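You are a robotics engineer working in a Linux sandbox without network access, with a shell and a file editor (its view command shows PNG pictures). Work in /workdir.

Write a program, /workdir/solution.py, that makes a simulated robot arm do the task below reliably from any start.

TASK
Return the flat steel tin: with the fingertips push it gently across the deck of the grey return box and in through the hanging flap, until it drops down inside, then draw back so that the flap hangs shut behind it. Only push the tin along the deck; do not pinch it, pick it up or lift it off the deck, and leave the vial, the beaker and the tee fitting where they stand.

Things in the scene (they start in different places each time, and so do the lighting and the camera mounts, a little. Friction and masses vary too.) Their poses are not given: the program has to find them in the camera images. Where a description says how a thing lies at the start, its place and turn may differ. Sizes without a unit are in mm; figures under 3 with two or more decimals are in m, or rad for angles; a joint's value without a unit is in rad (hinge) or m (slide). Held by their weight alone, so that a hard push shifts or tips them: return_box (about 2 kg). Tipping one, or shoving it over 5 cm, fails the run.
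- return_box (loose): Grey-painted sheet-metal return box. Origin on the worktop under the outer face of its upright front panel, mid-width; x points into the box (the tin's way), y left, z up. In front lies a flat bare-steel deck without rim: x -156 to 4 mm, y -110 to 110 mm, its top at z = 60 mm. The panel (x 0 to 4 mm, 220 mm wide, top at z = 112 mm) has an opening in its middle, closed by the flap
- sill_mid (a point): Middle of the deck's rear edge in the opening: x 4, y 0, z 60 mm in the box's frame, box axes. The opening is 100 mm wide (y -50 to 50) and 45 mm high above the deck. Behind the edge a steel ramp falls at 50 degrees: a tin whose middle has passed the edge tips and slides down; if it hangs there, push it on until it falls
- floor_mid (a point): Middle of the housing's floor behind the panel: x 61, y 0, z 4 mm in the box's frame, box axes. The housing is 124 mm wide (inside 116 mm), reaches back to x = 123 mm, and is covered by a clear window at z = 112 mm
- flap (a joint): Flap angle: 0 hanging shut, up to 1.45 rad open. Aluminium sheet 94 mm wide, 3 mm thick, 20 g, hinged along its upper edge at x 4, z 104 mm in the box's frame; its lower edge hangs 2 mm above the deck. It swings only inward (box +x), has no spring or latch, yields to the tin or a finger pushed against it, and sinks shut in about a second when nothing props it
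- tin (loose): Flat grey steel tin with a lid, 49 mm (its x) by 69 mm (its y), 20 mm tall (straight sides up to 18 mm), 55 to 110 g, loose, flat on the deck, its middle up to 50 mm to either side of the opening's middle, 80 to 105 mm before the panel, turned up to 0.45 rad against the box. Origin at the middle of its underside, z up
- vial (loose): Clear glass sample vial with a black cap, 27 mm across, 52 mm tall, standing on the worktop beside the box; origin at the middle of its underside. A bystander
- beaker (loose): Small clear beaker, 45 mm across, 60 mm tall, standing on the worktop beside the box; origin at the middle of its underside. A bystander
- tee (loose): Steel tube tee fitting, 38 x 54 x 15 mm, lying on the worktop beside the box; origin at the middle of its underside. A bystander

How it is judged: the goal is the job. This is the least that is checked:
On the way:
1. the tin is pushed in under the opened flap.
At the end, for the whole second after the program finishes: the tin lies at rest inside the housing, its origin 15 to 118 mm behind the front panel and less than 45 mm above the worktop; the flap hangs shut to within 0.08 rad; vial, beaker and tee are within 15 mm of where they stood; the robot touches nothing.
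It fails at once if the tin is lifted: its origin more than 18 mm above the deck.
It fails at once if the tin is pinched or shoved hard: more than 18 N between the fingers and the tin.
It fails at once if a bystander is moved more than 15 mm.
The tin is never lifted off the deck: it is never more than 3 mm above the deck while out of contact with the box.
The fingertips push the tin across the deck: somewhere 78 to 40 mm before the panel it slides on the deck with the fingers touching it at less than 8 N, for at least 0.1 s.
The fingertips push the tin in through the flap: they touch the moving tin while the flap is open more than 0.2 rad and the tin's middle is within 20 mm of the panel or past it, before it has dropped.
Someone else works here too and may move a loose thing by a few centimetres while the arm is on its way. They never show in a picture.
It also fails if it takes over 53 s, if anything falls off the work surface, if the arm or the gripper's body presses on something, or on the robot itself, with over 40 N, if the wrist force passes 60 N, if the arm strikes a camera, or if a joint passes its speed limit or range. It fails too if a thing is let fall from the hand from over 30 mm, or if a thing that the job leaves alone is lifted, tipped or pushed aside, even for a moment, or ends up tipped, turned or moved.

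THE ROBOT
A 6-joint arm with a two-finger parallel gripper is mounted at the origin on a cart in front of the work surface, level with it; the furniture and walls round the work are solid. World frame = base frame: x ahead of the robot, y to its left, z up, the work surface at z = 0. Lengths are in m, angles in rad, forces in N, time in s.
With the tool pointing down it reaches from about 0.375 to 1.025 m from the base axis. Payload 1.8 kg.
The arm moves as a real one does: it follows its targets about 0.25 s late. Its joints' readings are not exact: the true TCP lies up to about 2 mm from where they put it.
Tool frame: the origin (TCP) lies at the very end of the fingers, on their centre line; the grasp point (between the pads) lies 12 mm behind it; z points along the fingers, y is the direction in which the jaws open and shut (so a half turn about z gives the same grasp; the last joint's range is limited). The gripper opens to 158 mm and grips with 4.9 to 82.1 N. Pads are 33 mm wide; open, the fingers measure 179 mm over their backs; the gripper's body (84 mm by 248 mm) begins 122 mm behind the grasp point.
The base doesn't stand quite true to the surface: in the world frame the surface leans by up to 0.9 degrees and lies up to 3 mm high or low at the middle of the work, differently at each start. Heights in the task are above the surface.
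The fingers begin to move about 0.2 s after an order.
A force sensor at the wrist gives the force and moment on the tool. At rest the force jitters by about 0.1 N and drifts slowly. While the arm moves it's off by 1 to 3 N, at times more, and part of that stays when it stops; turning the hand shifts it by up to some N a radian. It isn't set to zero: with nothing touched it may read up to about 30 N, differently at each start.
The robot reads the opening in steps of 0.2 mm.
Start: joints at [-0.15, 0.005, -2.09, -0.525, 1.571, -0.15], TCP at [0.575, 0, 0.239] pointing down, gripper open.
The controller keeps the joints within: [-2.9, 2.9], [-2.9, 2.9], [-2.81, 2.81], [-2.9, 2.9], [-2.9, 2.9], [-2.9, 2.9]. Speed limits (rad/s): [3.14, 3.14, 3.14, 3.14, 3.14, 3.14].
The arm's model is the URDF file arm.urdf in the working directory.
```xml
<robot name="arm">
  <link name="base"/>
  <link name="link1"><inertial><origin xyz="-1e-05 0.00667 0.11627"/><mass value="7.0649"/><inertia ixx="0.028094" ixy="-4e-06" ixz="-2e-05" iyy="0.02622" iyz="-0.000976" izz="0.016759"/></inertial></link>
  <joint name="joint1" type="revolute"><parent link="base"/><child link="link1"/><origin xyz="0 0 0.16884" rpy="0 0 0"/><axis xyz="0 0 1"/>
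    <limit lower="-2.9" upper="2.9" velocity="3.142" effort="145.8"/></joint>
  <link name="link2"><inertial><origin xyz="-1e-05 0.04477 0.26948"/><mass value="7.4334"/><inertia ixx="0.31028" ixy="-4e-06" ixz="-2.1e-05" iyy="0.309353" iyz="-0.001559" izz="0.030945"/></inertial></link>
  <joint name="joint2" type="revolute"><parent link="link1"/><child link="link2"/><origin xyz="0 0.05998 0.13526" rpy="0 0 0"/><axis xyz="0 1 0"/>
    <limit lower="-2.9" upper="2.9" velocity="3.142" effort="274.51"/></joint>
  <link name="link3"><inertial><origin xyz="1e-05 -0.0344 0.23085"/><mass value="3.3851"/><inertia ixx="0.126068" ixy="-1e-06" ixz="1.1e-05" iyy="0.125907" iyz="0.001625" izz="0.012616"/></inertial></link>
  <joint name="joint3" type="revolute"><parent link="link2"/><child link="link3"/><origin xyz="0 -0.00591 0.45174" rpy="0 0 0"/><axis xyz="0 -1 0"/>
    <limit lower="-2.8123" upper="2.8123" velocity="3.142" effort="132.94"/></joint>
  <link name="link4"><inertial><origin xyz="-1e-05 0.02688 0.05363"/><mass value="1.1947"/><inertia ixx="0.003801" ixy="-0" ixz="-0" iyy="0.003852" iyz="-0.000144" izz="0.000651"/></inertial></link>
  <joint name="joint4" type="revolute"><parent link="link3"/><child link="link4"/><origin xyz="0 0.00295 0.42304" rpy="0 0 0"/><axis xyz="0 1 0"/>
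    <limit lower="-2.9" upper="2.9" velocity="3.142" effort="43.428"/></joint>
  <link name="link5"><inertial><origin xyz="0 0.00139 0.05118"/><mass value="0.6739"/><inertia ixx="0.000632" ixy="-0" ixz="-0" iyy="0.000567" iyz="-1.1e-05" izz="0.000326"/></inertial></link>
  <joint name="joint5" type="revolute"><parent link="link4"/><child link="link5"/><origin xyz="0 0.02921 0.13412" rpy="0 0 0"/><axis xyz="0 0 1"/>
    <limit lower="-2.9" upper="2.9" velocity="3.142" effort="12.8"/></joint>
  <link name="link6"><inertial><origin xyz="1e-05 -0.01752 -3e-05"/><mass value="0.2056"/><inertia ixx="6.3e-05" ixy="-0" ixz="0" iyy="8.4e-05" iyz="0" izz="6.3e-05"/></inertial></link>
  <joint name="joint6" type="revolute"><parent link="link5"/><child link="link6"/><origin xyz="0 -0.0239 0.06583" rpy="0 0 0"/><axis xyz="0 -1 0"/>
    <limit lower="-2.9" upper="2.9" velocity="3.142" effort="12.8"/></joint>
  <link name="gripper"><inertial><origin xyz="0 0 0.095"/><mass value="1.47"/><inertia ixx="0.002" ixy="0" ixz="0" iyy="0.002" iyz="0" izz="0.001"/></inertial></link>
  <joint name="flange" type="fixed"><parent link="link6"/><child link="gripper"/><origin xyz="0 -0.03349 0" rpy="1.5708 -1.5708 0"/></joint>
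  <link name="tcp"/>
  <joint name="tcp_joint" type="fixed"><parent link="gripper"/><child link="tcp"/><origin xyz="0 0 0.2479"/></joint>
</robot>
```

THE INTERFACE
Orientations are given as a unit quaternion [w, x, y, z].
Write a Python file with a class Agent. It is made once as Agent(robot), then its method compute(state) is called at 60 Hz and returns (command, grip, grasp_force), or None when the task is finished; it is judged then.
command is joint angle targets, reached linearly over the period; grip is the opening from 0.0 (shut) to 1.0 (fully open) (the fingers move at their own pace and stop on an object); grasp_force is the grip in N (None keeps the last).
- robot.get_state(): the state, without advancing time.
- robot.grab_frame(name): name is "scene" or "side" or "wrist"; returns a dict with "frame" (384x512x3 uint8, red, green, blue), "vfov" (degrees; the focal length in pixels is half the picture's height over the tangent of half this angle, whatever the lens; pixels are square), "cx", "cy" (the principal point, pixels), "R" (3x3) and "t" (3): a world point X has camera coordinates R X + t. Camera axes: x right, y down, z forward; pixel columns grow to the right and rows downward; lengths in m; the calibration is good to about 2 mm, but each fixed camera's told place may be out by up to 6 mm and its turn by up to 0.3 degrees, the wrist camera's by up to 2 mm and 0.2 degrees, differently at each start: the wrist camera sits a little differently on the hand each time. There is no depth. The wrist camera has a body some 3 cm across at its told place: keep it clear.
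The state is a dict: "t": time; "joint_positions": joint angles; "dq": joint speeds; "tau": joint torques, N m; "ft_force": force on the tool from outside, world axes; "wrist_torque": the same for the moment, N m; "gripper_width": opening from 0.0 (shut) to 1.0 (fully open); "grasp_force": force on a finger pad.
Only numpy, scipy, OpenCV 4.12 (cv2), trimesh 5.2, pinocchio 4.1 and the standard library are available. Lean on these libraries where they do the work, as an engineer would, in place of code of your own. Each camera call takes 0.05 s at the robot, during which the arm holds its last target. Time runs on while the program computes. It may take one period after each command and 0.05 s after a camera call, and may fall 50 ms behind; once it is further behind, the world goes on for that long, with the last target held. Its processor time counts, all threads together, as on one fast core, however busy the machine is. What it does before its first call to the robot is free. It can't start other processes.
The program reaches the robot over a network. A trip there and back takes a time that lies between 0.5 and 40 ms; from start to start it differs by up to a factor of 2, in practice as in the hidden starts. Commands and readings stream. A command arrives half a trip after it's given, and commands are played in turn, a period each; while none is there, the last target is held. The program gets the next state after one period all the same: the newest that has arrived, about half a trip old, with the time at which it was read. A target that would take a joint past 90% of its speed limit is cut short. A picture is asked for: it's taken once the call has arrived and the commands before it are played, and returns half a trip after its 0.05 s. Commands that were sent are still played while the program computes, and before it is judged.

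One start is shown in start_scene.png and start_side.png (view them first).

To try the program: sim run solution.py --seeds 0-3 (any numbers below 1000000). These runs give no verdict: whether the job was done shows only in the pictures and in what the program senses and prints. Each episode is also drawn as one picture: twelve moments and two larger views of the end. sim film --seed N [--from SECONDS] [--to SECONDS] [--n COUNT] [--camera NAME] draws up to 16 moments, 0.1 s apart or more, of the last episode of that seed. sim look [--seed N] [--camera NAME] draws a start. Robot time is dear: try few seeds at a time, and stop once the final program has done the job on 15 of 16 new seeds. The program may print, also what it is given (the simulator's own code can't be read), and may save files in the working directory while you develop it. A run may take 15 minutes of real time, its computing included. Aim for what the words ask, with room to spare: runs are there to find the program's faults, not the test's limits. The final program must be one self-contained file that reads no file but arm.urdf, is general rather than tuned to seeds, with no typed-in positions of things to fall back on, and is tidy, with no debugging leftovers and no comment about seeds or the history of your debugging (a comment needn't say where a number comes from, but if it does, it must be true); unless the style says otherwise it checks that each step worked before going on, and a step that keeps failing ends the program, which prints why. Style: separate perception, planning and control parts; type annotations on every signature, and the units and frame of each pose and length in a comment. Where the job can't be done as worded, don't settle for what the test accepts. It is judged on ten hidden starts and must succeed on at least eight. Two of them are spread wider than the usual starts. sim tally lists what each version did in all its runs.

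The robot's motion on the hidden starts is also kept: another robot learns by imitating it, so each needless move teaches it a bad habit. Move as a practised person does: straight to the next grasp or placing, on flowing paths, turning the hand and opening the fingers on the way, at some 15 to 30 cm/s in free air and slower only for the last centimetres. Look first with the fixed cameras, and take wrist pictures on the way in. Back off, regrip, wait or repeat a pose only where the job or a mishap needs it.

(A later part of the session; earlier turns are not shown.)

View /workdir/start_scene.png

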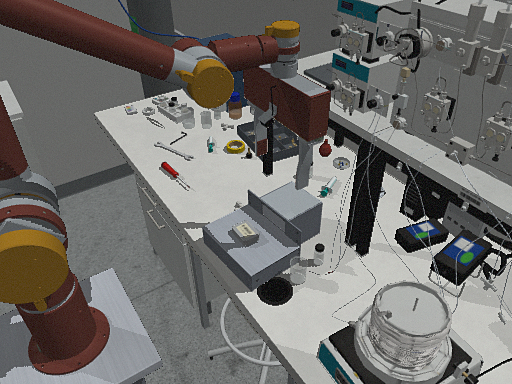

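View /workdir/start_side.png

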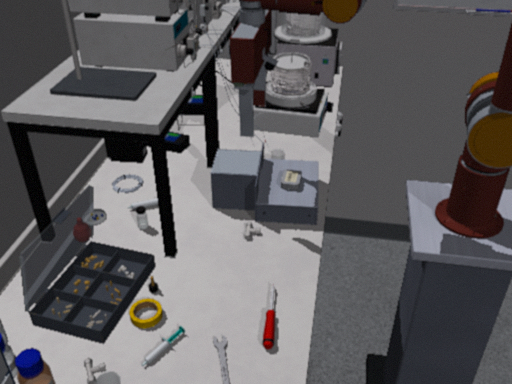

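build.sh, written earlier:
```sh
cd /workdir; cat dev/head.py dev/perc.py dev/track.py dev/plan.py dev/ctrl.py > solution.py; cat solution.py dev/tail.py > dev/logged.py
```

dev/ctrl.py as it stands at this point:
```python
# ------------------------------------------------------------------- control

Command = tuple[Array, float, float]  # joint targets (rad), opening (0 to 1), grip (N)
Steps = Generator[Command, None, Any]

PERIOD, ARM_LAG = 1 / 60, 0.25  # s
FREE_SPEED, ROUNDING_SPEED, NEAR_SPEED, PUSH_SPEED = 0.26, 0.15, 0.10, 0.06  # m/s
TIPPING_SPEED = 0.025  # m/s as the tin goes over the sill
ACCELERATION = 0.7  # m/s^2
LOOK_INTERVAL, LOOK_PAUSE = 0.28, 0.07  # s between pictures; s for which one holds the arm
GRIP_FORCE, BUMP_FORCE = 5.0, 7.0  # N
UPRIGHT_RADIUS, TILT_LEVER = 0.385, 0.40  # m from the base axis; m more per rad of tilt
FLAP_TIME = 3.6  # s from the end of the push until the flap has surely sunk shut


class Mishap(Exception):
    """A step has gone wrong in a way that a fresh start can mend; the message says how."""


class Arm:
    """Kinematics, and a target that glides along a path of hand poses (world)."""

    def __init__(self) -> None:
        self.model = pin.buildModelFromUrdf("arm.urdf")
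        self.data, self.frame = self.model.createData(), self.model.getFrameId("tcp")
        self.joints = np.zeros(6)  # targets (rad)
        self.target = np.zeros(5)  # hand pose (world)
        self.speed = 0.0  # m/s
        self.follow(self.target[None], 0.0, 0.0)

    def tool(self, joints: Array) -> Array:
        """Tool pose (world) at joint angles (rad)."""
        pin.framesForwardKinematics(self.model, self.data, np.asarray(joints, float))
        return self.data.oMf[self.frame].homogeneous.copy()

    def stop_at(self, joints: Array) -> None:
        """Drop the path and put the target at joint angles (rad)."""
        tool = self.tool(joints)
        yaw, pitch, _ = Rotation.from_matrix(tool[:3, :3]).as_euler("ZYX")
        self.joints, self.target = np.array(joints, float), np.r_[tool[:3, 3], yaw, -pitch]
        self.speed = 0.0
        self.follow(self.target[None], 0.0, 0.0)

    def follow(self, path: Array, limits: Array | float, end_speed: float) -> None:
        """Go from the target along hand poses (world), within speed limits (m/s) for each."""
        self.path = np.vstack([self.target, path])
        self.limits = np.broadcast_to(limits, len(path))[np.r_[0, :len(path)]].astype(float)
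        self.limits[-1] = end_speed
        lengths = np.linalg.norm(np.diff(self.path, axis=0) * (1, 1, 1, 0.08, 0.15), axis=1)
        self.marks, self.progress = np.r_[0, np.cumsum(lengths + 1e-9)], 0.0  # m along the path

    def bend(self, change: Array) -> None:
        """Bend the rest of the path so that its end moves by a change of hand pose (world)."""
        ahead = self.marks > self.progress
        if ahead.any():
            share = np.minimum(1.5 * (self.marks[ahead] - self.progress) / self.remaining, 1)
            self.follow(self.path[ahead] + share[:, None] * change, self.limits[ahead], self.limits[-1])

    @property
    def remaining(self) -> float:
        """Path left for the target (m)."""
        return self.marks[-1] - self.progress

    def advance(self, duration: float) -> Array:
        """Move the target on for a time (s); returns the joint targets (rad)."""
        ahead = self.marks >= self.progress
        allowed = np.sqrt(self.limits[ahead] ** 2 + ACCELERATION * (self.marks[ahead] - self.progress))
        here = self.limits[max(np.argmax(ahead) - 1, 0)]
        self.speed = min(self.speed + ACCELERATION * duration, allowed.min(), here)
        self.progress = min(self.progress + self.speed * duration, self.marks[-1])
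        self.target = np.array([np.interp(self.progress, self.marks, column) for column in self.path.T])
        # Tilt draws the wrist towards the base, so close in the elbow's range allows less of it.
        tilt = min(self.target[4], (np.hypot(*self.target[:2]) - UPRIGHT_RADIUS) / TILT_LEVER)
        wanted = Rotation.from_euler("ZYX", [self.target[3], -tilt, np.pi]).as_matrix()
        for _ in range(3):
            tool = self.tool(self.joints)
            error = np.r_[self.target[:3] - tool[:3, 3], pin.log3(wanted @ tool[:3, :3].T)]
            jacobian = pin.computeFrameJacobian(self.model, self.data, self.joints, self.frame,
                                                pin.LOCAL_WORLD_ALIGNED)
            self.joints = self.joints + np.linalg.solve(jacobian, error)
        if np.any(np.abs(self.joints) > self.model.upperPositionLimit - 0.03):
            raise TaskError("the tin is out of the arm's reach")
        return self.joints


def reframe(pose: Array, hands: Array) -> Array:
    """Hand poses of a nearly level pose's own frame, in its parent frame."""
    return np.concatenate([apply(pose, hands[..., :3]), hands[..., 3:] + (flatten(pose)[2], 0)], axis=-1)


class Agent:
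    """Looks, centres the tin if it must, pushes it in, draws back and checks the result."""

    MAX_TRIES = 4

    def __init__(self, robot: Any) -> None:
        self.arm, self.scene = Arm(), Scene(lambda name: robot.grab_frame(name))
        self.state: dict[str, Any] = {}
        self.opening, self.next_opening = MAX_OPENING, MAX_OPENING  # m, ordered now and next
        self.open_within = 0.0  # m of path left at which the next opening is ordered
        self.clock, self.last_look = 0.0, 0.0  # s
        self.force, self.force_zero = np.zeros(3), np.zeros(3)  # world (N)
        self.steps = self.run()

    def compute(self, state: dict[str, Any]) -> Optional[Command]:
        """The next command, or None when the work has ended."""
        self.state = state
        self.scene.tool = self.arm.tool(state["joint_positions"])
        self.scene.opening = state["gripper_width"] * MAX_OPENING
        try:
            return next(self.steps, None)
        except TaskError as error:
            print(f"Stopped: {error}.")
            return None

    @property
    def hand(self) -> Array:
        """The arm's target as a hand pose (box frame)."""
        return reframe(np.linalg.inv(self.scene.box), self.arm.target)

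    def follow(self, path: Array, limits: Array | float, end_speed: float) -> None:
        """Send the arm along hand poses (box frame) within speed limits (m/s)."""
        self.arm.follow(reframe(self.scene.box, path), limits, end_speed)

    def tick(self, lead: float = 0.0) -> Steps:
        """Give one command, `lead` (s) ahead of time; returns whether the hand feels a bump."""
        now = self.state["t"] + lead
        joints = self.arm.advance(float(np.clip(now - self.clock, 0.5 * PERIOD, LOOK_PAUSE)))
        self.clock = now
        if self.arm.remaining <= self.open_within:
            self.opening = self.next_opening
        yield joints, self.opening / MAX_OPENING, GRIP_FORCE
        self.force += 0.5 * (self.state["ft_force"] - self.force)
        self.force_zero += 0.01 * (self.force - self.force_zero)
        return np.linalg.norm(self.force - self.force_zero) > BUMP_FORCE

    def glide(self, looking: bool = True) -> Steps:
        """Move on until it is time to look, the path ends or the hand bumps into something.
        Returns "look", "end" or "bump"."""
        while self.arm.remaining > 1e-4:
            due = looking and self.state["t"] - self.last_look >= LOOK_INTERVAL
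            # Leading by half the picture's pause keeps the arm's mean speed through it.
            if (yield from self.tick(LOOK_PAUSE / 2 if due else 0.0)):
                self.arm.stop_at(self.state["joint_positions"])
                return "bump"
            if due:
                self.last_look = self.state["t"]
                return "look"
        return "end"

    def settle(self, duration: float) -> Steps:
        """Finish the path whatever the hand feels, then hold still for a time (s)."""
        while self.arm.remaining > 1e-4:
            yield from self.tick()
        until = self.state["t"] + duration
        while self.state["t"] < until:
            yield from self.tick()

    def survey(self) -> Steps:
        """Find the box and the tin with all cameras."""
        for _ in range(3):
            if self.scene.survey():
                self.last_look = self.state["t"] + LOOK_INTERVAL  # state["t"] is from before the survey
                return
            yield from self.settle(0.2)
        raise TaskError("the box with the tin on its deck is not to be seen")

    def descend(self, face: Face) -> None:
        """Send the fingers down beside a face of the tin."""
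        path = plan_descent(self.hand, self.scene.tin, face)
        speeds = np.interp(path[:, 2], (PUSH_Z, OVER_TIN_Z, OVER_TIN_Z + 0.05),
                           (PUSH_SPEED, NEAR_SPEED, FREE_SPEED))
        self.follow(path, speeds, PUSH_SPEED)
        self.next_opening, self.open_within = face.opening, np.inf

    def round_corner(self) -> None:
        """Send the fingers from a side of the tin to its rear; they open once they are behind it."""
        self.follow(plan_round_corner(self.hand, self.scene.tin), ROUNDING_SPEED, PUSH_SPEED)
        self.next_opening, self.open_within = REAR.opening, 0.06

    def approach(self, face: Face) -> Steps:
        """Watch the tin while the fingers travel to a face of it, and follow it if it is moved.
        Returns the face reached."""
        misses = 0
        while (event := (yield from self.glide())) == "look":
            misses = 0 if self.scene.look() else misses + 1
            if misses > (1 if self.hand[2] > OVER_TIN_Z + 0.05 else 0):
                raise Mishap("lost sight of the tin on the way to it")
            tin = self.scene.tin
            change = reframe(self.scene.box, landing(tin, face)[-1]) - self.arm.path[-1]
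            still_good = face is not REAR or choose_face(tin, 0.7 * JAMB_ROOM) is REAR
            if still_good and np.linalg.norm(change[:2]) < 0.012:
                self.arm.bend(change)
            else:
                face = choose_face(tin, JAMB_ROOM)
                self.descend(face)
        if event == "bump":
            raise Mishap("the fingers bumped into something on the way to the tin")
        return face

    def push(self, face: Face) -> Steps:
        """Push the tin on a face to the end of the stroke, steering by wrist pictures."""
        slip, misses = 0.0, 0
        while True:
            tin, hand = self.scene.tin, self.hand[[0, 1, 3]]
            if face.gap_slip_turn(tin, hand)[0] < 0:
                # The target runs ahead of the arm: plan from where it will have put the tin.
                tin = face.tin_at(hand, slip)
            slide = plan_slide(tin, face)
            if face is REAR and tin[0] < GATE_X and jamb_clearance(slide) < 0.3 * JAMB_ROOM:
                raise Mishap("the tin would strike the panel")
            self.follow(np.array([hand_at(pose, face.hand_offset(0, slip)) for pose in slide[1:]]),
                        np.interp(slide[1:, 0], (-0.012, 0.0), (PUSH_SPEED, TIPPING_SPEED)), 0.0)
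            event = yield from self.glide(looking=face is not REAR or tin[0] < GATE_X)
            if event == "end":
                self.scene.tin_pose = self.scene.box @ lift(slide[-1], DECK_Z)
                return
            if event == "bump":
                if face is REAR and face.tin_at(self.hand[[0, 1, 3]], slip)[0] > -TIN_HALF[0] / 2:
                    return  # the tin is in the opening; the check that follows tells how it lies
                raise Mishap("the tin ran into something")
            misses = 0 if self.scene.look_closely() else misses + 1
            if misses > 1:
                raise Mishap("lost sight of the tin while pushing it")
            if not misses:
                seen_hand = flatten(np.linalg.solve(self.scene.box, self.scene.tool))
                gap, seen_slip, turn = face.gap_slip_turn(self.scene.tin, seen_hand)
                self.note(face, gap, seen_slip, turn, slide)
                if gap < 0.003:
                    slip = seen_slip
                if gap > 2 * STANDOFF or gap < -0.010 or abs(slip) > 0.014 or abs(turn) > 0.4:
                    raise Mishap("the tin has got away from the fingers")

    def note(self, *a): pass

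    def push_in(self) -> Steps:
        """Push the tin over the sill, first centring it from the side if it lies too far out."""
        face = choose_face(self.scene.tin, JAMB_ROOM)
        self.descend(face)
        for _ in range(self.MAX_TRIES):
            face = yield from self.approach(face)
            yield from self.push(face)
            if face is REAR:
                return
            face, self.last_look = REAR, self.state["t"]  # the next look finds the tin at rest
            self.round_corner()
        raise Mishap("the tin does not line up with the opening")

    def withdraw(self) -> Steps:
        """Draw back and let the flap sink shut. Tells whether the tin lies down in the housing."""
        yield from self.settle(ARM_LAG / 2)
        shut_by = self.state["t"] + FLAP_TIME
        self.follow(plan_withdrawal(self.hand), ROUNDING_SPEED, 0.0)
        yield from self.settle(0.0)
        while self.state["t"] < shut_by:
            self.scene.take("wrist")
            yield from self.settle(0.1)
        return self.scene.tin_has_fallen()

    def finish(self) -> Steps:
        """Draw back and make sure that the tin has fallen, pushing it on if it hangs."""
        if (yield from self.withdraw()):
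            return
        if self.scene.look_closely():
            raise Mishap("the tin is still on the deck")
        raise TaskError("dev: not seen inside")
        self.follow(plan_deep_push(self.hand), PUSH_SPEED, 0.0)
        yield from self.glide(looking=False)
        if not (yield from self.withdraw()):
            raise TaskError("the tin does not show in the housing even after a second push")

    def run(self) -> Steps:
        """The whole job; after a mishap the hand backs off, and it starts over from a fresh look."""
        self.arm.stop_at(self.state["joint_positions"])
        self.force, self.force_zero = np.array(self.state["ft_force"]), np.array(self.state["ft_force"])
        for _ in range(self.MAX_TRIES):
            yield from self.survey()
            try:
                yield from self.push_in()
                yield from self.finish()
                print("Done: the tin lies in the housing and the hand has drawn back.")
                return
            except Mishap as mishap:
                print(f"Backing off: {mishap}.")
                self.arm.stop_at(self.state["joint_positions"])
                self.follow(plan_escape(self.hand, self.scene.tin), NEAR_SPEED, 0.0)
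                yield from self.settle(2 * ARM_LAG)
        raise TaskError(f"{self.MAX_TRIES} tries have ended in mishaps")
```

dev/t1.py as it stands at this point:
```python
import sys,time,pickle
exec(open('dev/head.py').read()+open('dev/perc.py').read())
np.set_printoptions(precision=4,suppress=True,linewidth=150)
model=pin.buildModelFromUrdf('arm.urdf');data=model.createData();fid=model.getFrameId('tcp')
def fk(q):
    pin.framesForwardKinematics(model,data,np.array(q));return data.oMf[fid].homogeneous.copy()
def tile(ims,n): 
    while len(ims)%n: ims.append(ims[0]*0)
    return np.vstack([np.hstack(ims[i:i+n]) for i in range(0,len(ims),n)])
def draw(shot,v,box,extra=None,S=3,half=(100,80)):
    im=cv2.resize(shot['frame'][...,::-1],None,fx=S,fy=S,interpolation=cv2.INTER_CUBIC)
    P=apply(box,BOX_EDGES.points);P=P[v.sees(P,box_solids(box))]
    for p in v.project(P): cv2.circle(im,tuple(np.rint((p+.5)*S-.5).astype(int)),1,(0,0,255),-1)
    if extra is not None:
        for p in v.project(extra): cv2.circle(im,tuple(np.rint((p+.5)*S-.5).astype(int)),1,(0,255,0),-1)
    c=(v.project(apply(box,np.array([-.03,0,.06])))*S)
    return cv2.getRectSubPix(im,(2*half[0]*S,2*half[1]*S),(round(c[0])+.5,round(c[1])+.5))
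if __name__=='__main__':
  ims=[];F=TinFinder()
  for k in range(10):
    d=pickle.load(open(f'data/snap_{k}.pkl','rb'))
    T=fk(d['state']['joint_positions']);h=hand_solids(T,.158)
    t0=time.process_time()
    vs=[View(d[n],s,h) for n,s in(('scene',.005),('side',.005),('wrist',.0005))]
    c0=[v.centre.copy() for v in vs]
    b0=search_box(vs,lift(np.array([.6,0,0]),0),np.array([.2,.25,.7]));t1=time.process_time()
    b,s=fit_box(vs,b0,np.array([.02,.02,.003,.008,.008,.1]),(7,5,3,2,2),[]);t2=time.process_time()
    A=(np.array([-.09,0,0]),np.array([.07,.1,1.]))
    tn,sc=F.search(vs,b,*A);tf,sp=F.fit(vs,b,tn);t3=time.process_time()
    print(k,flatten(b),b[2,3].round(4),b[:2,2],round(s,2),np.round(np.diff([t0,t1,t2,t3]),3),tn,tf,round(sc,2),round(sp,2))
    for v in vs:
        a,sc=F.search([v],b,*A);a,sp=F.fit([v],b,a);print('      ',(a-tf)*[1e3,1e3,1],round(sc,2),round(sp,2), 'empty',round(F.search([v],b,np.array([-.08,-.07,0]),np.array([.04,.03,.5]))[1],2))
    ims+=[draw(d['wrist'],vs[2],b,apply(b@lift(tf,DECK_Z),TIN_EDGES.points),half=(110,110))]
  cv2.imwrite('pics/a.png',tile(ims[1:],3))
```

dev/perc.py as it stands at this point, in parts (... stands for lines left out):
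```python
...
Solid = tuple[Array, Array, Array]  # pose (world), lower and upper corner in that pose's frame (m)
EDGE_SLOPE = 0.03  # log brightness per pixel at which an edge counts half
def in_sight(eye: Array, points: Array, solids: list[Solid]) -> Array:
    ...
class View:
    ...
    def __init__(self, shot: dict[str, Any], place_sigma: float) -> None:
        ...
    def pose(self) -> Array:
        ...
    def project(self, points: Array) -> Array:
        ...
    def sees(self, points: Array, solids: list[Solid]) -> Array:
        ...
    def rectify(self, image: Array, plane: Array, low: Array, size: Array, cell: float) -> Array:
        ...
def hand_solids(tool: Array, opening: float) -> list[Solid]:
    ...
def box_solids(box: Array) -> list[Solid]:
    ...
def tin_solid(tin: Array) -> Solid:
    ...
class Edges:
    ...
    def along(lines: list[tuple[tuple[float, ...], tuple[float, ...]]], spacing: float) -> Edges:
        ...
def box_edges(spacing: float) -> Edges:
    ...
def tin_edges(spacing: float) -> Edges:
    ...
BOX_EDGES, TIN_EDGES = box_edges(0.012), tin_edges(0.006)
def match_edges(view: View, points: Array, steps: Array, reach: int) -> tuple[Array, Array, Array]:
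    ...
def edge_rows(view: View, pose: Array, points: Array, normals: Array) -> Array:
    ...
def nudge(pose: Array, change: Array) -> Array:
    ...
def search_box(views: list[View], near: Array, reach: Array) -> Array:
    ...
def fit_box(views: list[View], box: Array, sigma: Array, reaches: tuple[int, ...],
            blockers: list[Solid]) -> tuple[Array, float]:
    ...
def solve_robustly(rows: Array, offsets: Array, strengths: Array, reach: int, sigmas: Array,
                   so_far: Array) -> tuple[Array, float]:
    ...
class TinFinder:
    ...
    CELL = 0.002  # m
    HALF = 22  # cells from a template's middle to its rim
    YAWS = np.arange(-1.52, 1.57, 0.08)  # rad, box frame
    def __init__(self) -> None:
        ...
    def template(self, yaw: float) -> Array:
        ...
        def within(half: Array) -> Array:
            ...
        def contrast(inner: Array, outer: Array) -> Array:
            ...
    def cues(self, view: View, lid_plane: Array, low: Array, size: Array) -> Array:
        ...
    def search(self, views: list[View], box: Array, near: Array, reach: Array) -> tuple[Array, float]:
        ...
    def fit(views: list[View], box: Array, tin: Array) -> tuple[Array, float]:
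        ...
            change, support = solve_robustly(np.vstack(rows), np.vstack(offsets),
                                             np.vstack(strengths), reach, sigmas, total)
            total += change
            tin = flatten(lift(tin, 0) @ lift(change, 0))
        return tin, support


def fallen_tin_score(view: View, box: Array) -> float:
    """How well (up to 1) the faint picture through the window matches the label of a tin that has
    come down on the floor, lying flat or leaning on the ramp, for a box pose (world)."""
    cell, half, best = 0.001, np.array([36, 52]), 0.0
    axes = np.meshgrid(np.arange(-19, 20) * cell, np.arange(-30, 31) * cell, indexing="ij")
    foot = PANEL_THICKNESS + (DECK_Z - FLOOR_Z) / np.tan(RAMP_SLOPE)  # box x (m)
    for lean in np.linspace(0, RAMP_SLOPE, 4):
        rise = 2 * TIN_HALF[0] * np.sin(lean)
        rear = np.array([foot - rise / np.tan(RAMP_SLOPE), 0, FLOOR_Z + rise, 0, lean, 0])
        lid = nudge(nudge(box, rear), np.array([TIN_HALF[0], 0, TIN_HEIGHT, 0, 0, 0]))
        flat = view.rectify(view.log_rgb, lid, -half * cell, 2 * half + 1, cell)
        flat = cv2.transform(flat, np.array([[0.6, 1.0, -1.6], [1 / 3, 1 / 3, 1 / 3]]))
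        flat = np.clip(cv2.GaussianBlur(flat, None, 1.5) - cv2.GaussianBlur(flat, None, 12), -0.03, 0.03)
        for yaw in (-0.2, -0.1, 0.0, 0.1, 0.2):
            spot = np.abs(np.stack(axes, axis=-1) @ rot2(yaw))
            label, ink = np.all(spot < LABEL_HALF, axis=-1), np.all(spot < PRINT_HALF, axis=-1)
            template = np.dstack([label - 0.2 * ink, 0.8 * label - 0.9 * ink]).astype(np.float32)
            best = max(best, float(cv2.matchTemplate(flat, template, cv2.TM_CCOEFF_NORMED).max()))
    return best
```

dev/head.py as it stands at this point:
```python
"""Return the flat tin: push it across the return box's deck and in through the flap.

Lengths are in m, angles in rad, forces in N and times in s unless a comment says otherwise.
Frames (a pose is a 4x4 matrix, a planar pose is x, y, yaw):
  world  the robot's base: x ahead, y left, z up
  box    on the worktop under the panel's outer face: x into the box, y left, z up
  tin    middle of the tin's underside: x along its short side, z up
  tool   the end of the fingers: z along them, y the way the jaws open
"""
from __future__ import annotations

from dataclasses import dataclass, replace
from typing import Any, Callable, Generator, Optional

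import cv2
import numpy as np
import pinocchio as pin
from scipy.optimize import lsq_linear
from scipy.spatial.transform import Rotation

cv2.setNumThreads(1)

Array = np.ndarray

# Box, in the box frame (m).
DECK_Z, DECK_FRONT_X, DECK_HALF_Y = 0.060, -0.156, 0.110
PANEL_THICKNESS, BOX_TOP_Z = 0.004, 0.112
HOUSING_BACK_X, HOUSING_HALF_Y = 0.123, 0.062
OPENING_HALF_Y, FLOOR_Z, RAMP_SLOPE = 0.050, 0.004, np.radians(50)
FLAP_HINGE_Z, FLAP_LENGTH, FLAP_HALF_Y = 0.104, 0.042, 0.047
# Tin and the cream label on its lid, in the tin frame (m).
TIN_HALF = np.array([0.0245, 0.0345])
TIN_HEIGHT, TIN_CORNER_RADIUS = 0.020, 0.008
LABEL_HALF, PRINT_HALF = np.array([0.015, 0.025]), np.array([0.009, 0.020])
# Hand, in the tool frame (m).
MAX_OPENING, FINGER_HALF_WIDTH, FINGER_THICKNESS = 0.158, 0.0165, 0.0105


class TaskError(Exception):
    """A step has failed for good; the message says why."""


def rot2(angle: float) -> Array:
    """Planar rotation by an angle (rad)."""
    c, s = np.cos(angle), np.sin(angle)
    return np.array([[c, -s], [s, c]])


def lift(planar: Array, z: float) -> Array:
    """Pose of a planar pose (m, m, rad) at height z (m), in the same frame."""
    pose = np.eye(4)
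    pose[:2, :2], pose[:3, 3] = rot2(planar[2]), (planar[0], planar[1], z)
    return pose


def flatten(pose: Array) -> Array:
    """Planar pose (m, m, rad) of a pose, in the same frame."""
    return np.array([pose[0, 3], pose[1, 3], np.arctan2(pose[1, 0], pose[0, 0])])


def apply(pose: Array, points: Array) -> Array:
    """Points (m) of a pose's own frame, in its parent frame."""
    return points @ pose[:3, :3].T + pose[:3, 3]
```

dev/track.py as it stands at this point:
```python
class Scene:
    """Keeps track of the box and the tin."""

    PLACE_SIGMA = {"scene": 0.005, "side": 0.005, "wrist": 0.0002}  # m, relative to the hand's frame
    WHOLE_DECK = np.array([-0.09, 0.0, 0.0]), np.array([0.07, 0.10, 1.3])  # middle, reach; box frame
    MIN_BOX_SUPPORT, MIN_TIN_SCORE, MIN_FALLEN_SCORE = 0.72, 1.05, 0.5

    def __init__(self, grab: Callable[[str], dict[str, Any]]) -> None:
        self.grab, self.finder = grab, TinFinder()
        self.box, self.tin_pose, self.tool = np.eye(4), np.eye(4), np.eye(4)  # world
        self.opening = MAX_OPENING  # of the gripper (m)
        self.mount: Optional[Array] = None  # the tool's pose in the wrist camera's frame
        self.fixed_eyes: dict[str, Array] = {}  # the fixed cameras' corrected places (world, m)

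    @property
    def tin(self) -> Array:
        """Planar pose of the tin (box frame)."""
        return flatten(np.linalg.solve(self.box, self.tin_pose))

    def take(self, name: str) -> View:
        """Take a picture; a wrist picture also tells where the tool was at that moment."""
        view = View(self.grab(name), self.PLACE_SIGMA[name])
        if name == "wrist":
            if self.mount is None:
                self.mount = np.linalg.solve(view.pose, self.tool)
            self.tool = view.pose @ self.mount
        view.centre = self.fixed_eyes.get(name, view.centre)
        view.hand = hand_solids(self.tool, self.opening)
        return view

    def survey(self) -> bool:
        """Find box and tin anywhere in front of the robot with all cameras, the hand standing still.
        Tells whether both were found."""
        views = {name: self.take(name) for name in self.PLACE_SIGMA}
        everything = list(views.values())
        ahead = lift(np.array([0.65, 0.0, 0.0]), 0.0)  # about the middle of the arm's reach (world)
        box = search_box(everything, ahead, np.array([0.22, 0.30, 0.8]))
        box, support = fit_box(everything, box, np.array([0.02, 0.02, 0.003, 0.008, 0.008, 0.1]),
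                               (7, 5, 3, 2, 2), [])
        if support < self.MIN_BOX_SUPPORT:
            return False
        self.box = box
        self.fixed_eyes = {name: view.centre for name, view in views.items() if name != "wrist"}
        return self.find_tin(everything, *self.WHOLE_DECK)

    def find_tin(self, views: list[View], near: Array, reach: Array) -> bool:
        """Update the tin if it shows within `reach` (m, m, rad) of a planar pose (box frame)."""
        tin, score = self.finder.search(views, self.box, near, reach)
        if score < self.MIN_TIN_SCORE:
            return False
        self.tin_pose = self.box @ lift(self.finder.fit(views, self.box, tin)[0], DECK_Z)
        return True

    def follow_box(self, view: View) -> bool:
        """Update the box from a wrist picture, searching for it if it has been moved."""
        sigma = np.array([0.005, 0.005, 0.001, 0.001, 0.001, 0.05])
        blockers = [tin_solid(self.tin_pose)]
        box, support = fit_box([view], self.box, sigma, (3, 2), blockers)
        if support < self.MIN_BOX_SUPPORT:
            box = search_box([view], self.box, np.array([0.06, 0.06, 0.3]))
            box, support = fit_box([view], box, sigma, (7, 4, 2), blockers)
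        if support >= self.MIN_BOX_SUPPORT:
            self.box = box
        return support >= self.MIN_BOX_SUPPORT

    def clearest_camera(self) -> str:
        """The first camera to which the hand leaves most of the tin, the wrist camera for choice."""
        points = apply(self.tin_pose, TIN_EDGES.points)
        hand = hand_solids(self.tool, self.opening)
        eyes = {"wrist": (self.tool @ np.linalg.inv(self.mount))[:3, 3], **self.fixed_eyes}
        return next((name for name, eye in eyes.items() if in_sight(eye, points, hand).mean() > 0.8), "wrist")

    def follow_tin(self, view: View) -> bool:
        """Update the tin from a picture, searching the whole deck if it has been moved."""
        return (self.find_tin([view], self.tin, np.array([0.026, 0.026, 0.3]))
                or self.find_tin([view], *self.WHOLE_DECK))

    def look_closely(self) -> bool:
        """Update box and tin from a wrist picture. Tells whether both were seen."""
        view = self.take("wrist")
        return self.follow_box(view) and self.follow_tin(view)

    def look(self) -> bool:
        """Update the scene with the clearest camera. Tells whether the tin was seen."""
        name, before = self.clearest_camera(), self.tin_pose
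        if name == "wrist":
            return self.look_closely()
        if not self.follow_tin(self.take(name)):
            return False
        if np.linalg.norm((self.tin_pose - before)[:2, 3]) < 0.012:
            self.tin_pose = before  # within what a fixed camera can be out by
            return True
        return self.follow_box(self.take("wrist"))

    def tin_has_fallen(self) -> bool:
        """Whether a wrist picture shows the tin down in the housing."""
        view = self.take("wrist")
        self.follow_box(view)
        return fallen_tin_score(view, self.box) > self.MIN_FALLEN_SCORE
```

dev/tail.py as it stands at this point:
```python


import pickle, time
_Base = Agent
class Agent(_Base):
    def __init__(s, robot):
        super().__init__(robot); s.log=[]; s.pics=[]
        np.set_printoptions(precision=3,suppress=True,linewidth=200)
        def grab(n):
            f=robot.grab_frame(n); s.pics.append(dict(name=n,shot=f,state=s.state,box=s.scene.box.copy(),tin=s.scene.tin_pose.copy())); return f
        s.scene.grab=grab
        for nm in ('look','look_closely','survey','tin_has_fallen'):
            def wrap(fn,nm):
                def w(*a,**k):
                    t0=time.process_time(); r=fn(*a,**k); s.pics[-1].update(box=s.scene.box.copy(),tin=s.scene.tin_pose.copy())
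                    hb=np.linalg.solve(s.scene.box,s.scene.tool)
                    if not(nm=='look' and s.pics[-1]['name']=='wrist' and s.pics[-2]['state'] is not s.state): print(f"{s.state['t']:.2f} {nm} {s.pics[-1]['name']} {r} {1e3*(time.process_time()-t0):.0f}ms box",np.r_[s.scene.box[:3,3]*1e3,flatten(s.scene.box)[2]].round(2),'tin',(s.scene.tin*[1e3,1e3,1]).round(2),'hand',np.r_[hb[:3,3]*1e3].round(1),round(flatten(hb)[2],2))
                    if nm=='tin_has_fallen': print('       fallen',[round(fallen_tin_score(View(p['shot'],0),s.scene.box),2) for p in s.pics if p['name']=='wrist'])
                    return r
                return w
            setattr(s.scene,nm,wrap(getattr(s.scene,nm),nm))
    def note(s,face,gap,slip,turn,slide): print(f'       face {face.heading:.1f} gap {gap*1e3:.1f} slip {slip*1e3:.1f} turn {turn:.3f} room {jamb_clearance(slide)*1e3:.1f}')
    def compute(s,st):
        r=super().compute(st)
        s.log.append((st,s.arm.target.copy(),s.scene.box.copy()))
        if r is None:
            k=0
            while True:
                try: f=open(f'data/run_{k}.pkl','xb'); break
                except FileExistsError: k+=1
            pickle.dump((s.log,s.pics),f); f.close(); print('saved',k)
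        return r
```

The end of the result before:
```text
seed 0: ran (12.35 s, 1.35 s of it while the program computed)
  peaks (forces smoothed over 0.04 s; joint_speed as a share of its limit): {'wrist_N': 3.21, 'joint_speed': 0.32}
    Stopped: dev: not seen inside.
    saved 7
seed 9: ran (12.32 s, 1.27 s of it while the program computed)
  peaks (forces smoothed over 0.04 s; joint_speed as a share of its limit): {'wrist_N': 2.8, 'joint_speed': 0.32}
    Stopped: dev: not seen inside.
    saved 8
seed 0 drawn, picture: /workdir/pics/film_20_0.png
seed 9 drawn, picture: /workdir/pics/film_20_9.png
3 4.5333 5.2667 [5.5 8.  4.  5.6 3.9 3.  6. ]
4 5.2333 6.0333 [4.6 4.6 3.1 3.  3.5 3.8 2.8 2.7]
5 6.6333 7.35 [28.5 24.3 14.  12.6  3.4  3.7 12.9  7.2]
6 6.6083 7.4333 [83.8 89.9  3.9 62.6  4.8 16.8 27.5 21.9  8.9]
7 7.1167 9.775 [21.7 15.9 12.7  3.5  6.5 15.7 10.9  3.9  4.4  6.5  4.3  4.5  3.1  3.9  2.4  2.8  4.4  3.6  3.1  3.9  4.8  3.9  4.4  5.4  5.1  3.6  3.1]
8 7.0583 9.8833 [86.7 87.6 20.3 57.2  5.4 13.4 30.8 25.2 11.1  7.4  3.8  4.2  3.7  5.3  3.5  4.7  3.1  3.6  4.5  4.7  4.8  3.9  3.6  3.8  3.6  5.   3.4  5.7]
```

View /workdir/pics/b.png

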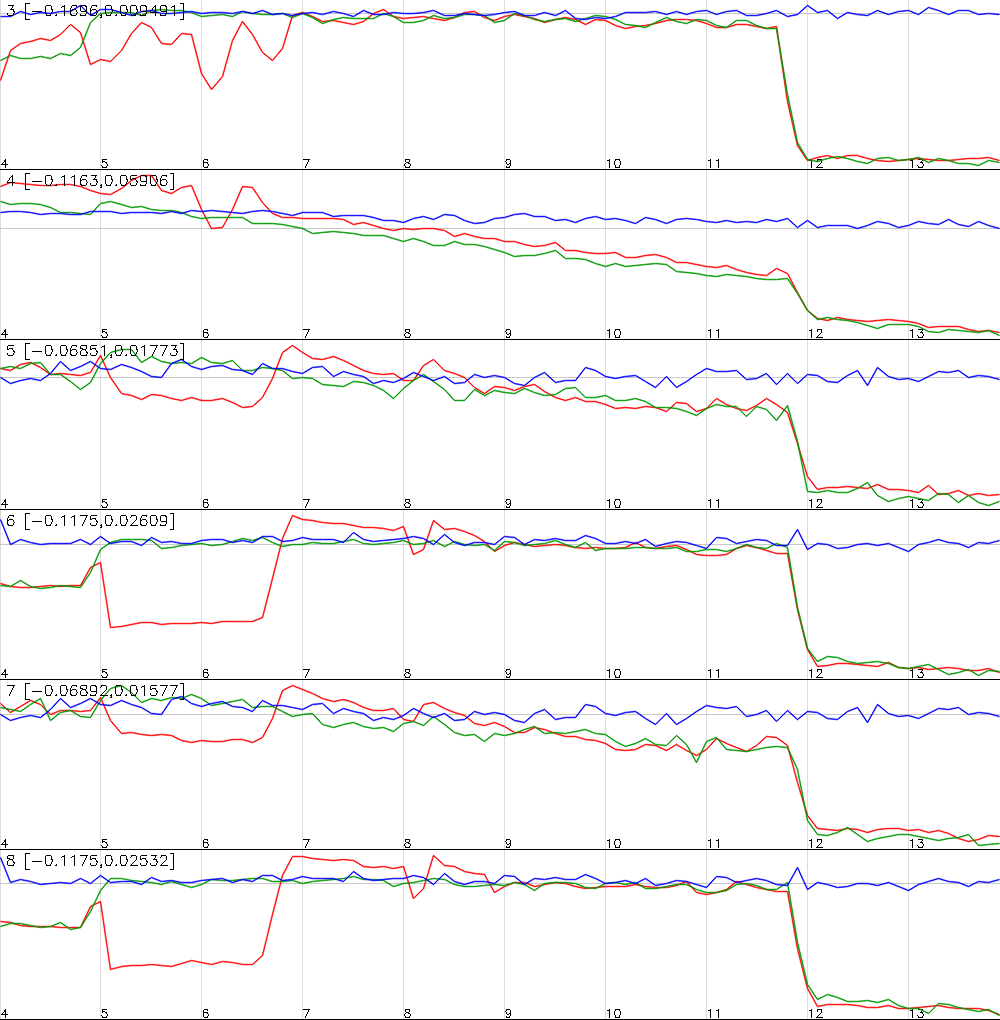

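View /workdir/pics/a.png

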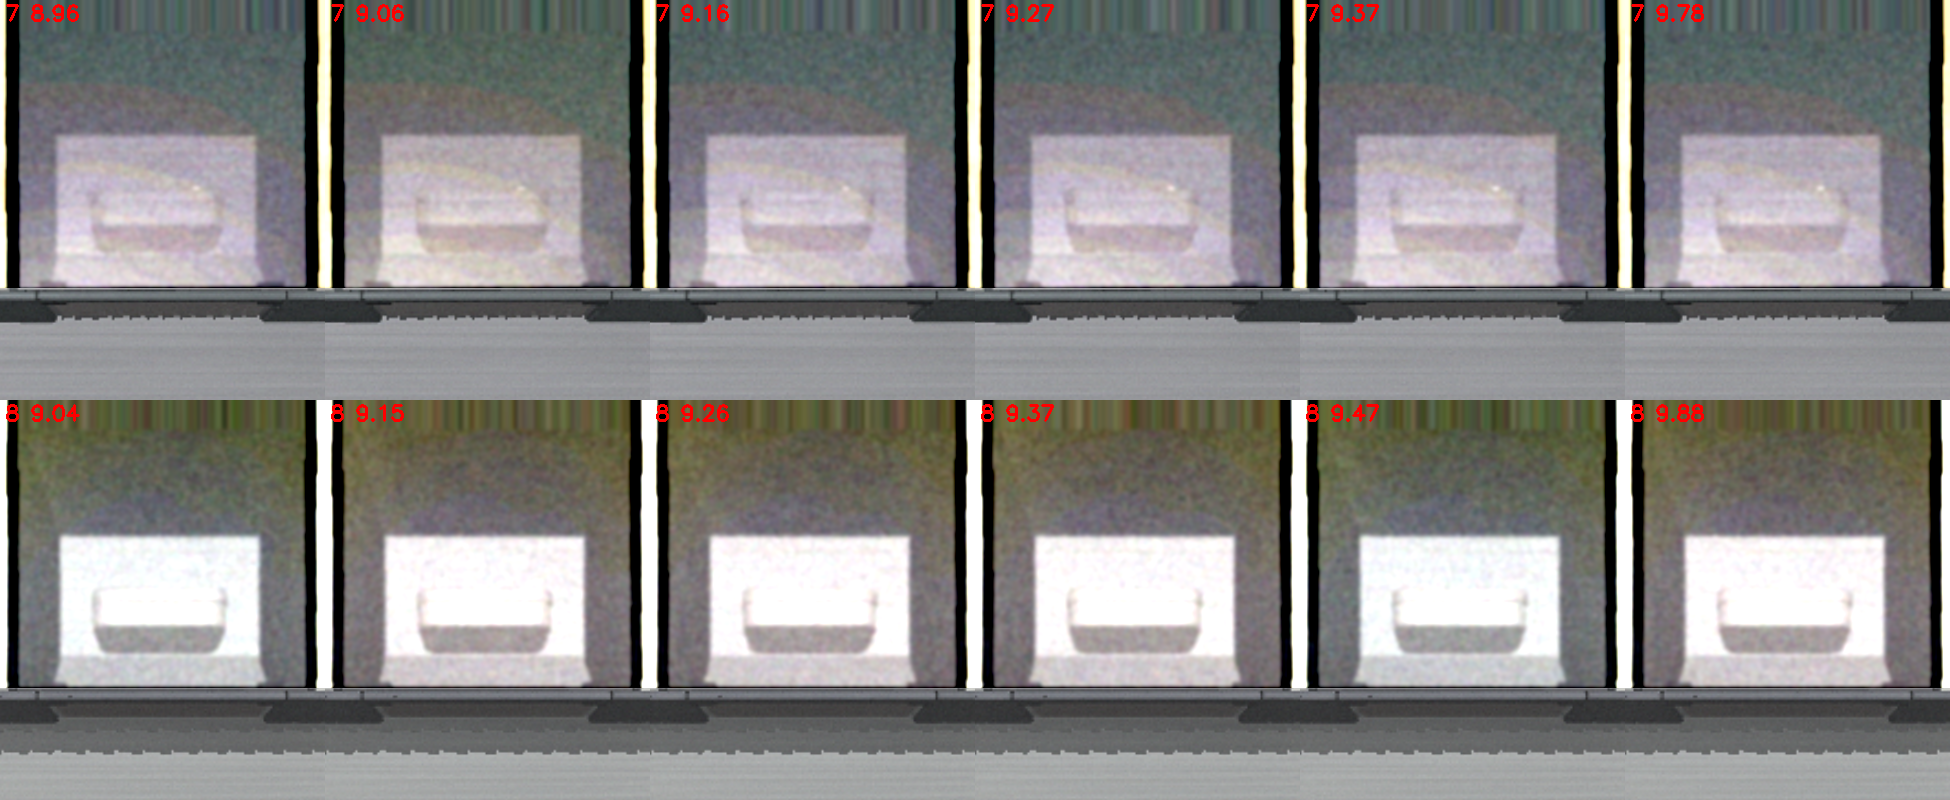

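```bash
cd /workdir; python - <<'E'
def cut(s,a,b,new):
    i=s.index(a); j=s.index(b,i) if b else len(s); return s[:i]+new+s[j:]
s=open('dev/ctrl.py').read()
s=s.replace("np.interp(slide[1:, 0], (-0.012, 0.0), (PUSH_SPEED, TIPPING_SPEED)), 0.0)","PUSH_SPEED, 0.0)").replace("TIPPING_SPEED = 0.025  # m/s as the tin goes over the sill\n","")
s=s.replace("FLAP_TIME = 3.6  # s from the end of the push until the flap has surely sunk shut\n","FLAP_TIME, REST_TIMEOUT = 1.5, 8.0  # s from the end of the push: least and longest wait\n")
s=cut(s,'    def withdraw','    def finish','''    def withdraw(self) -> Steps:
        """Draw back and watch until all is still. Tells whether the tin is down in the housing."""
        yield from self.settle(ARM_LAG / 2)
        start = self.state["t"]
        self.follow(plan_withdrawal(self.hand), ROUNDING_SPEED, 0.0)
        yield from self.settle(ARM_LAG)
        profiles = []
        while self.state["t"] < start + REST_TIMEOUT:
            profiles.append(self.scene.look_inside())
            if self.state["t"] > start + FLAP_TIME and is_still(profiles):
                return shows_tin(profiles)
            yield from self.settle(0.0)
        raise TaskError("the tin does not come to rest")

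''')
s=s.replace('''        raise TaskError("dev: not seen inside")\n''','''        print("The tin does not show in the housing; pushing on.")\n''')
s=s.replace('''        until = self.state["t"] + duration
        while self.state["t"] < until:''','''        until = self.state["t"] + duration
        while self.state["t"] <= until:''')
open('dev/ctrl.py','w').write(s)
s=open('dev/perc.py').read()
s=cut(s,'def fallen_tin_score',None,'''def floor_profile(view: View, box: Array) -> Array:
    """What lies on the housing's floor, seen through the milky window from above a box pose (world).

    Along the floor beyond the reach of a tin that hangs on the sill: how much brighter the middle
    is than the two sides, in units of the contrast between floor and back wall."""
    cell, first, back = 0.001, 0.058, HOUSING_BACK_X - PANEL_THICKNESS
    wall = round((back - first) / cell)
    flat = view.rectify(view.grey, box @ lift(np.zeros(3), FLOOR_Z), np.array([first, -0.054]),
                        np.array([wall + 9, 109]), cell)
    contrast = flat[wall - 7:wall - 3].mean() - flat[wall + 4:].mean()
    middle, sides = flat[:, 29:80].mean(axis=1), np.hstack([flat[:, :9], flat[:, -9:]]).mean(axis=1)
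    profile = gaussian_filter1d((middle - sides)[:wall - 4], 1.5)
    return (profile - profile.mean()) / max(contrast, 0.02)


def is_still(profiles: list[Array]) -> bool:
    """Whether the last four floor profiles agree, so that nothing rocks in the housing."""
    return len(profiles) >= 4 and np.ptp(profiles[-4:], axis=0).max() < 0.2


def shows_tin(profiles: list[Array]) -> bool:
    """Whether the last floor profiles are more uneven than those of a bare floor."""
    return np.ptp(np.mean(profiles[-4:], axis=0)) > 0.3


''')
open('dev/perc.py','w').write(s)
h=open('dev/head.py').read()
h=h.replace("from scipy.optimize","from scipy.ndimage import gaussian_filter1d\nfrom scipy.optimize").replace("OPENING_HALF_Y, FLOOR_Z, RAMP_SLOPE = 0.050, 0.004, np.radians(50)","OPENING_HALF_Y, FLOOR_Z = 0.050, 0.004")
open('dev/head.py','w').write(h)
s=open('dev/track.py').read()
s=cut(s,'    def tin_has_fallen',None,'''    def look_inside(self) -> Array:
        """The profile of the housing's floor in a wrist picture."""
        view = self.take("wrist")
        self.follow_box(view)
        return floor_profile(view, self.box)


''').replace("MIN_BOX_SUPPORT, MIN_TIN_SCORE, MIN_FALLEN_SCORE = 0.72, 1.05, 0.5","MIN_BOX_SUPPORT, MIN_TIN_SCORE = 0.72, 1.05")
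open('dev/track.py','w').write(s)
s=open('dev/tail.py').read()
s=s.replace(",'tin_has_fallen')",")")
s='\n'.join(l for l in s.split('\n') if 'tin_has_fallen' not in l)
s+='''
_st=is_still
def is_still(p):
    print('       inside',len(p),'motion',np.ptp(p[-4:],axis=0).max().round(2),'tin',np.ptp(np.mean(p[-4:],axis=0)).round(2)); return _st(p)
'''
open('dev/tail.py','w').write(s)
E
sh dev/build.sh; (cat dev/logged.py; echo "DROP_X=0.002") > dev/short.py; sim run dev/short.py --seeds 0,6 | grep -vE "look|face"
```

```text
seed 0: ran (10.45 s, 0.82 s of it while the program computed)
  peaks (forces smoothed over 0.04 s; joint_speed as a share of its limit): {'wrist_N': 3.21, 'joint_speed': 0.32}
  printed:
    0.00 survey wrist True 220ms box [556.9   44.38   1.2   -0.24] tin [-84.68  41.38   0.21] hand [ 20.2 -38.2 228.7] 0.24
           inside 9 motion 0.17 tin 0.15
    Backing off: the tin is still on the deck.
    7.91 survey wrist False 230ms box [558.13  44.61   1.48  -0.24] tin [-2.03 -0.18  0.01] hand [-88.1  -0.3 132.1] 0.0
    8.32 survey wrist False 227ms box [558.01  44.78   1.49  -0.24] tin [-1.93 -0.22  0.  ] hand [-87.7  -0.3 132.5] 0.0
    8.74 survey wrist False 221ms box [558.03  44.7    1.4   -0.24] tin [-1.96 -0.2   0.01] hand [-87.6  -0.3 132.6] 0.0
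    Stopped: the box with the tin on its deck is not to be seen.
    saved 10
seed 6: ran (9.75 s, 0.29 s of it while the program computed)
  peaks (forces smoothed over 0.04 s; joint_speed as a share of its limit): {'wrist_N': 10.85, 'joint_speed': 0.43}
  printed:
    0.00 survey wrist True 221ms box [614.96 -11.66   3.46  -0.06] tin [-80.06  13.07  -0.15] hand [-47.7  10.4 228.4] 0.06
           inside 9 motion 0.04 tin 0.04
    The tin does not show in the housing; pushing on.
           inside 7 motion 0.05 tin 0.41
    Done: the tin lies in the housing and the hand has drawn back.
    saved 9
seed 0 drawn, picture: /workdir/pics/film_22_0.png
seed 6 drawn, picture: /workdir/pics/film_22_6.png
2 run
```

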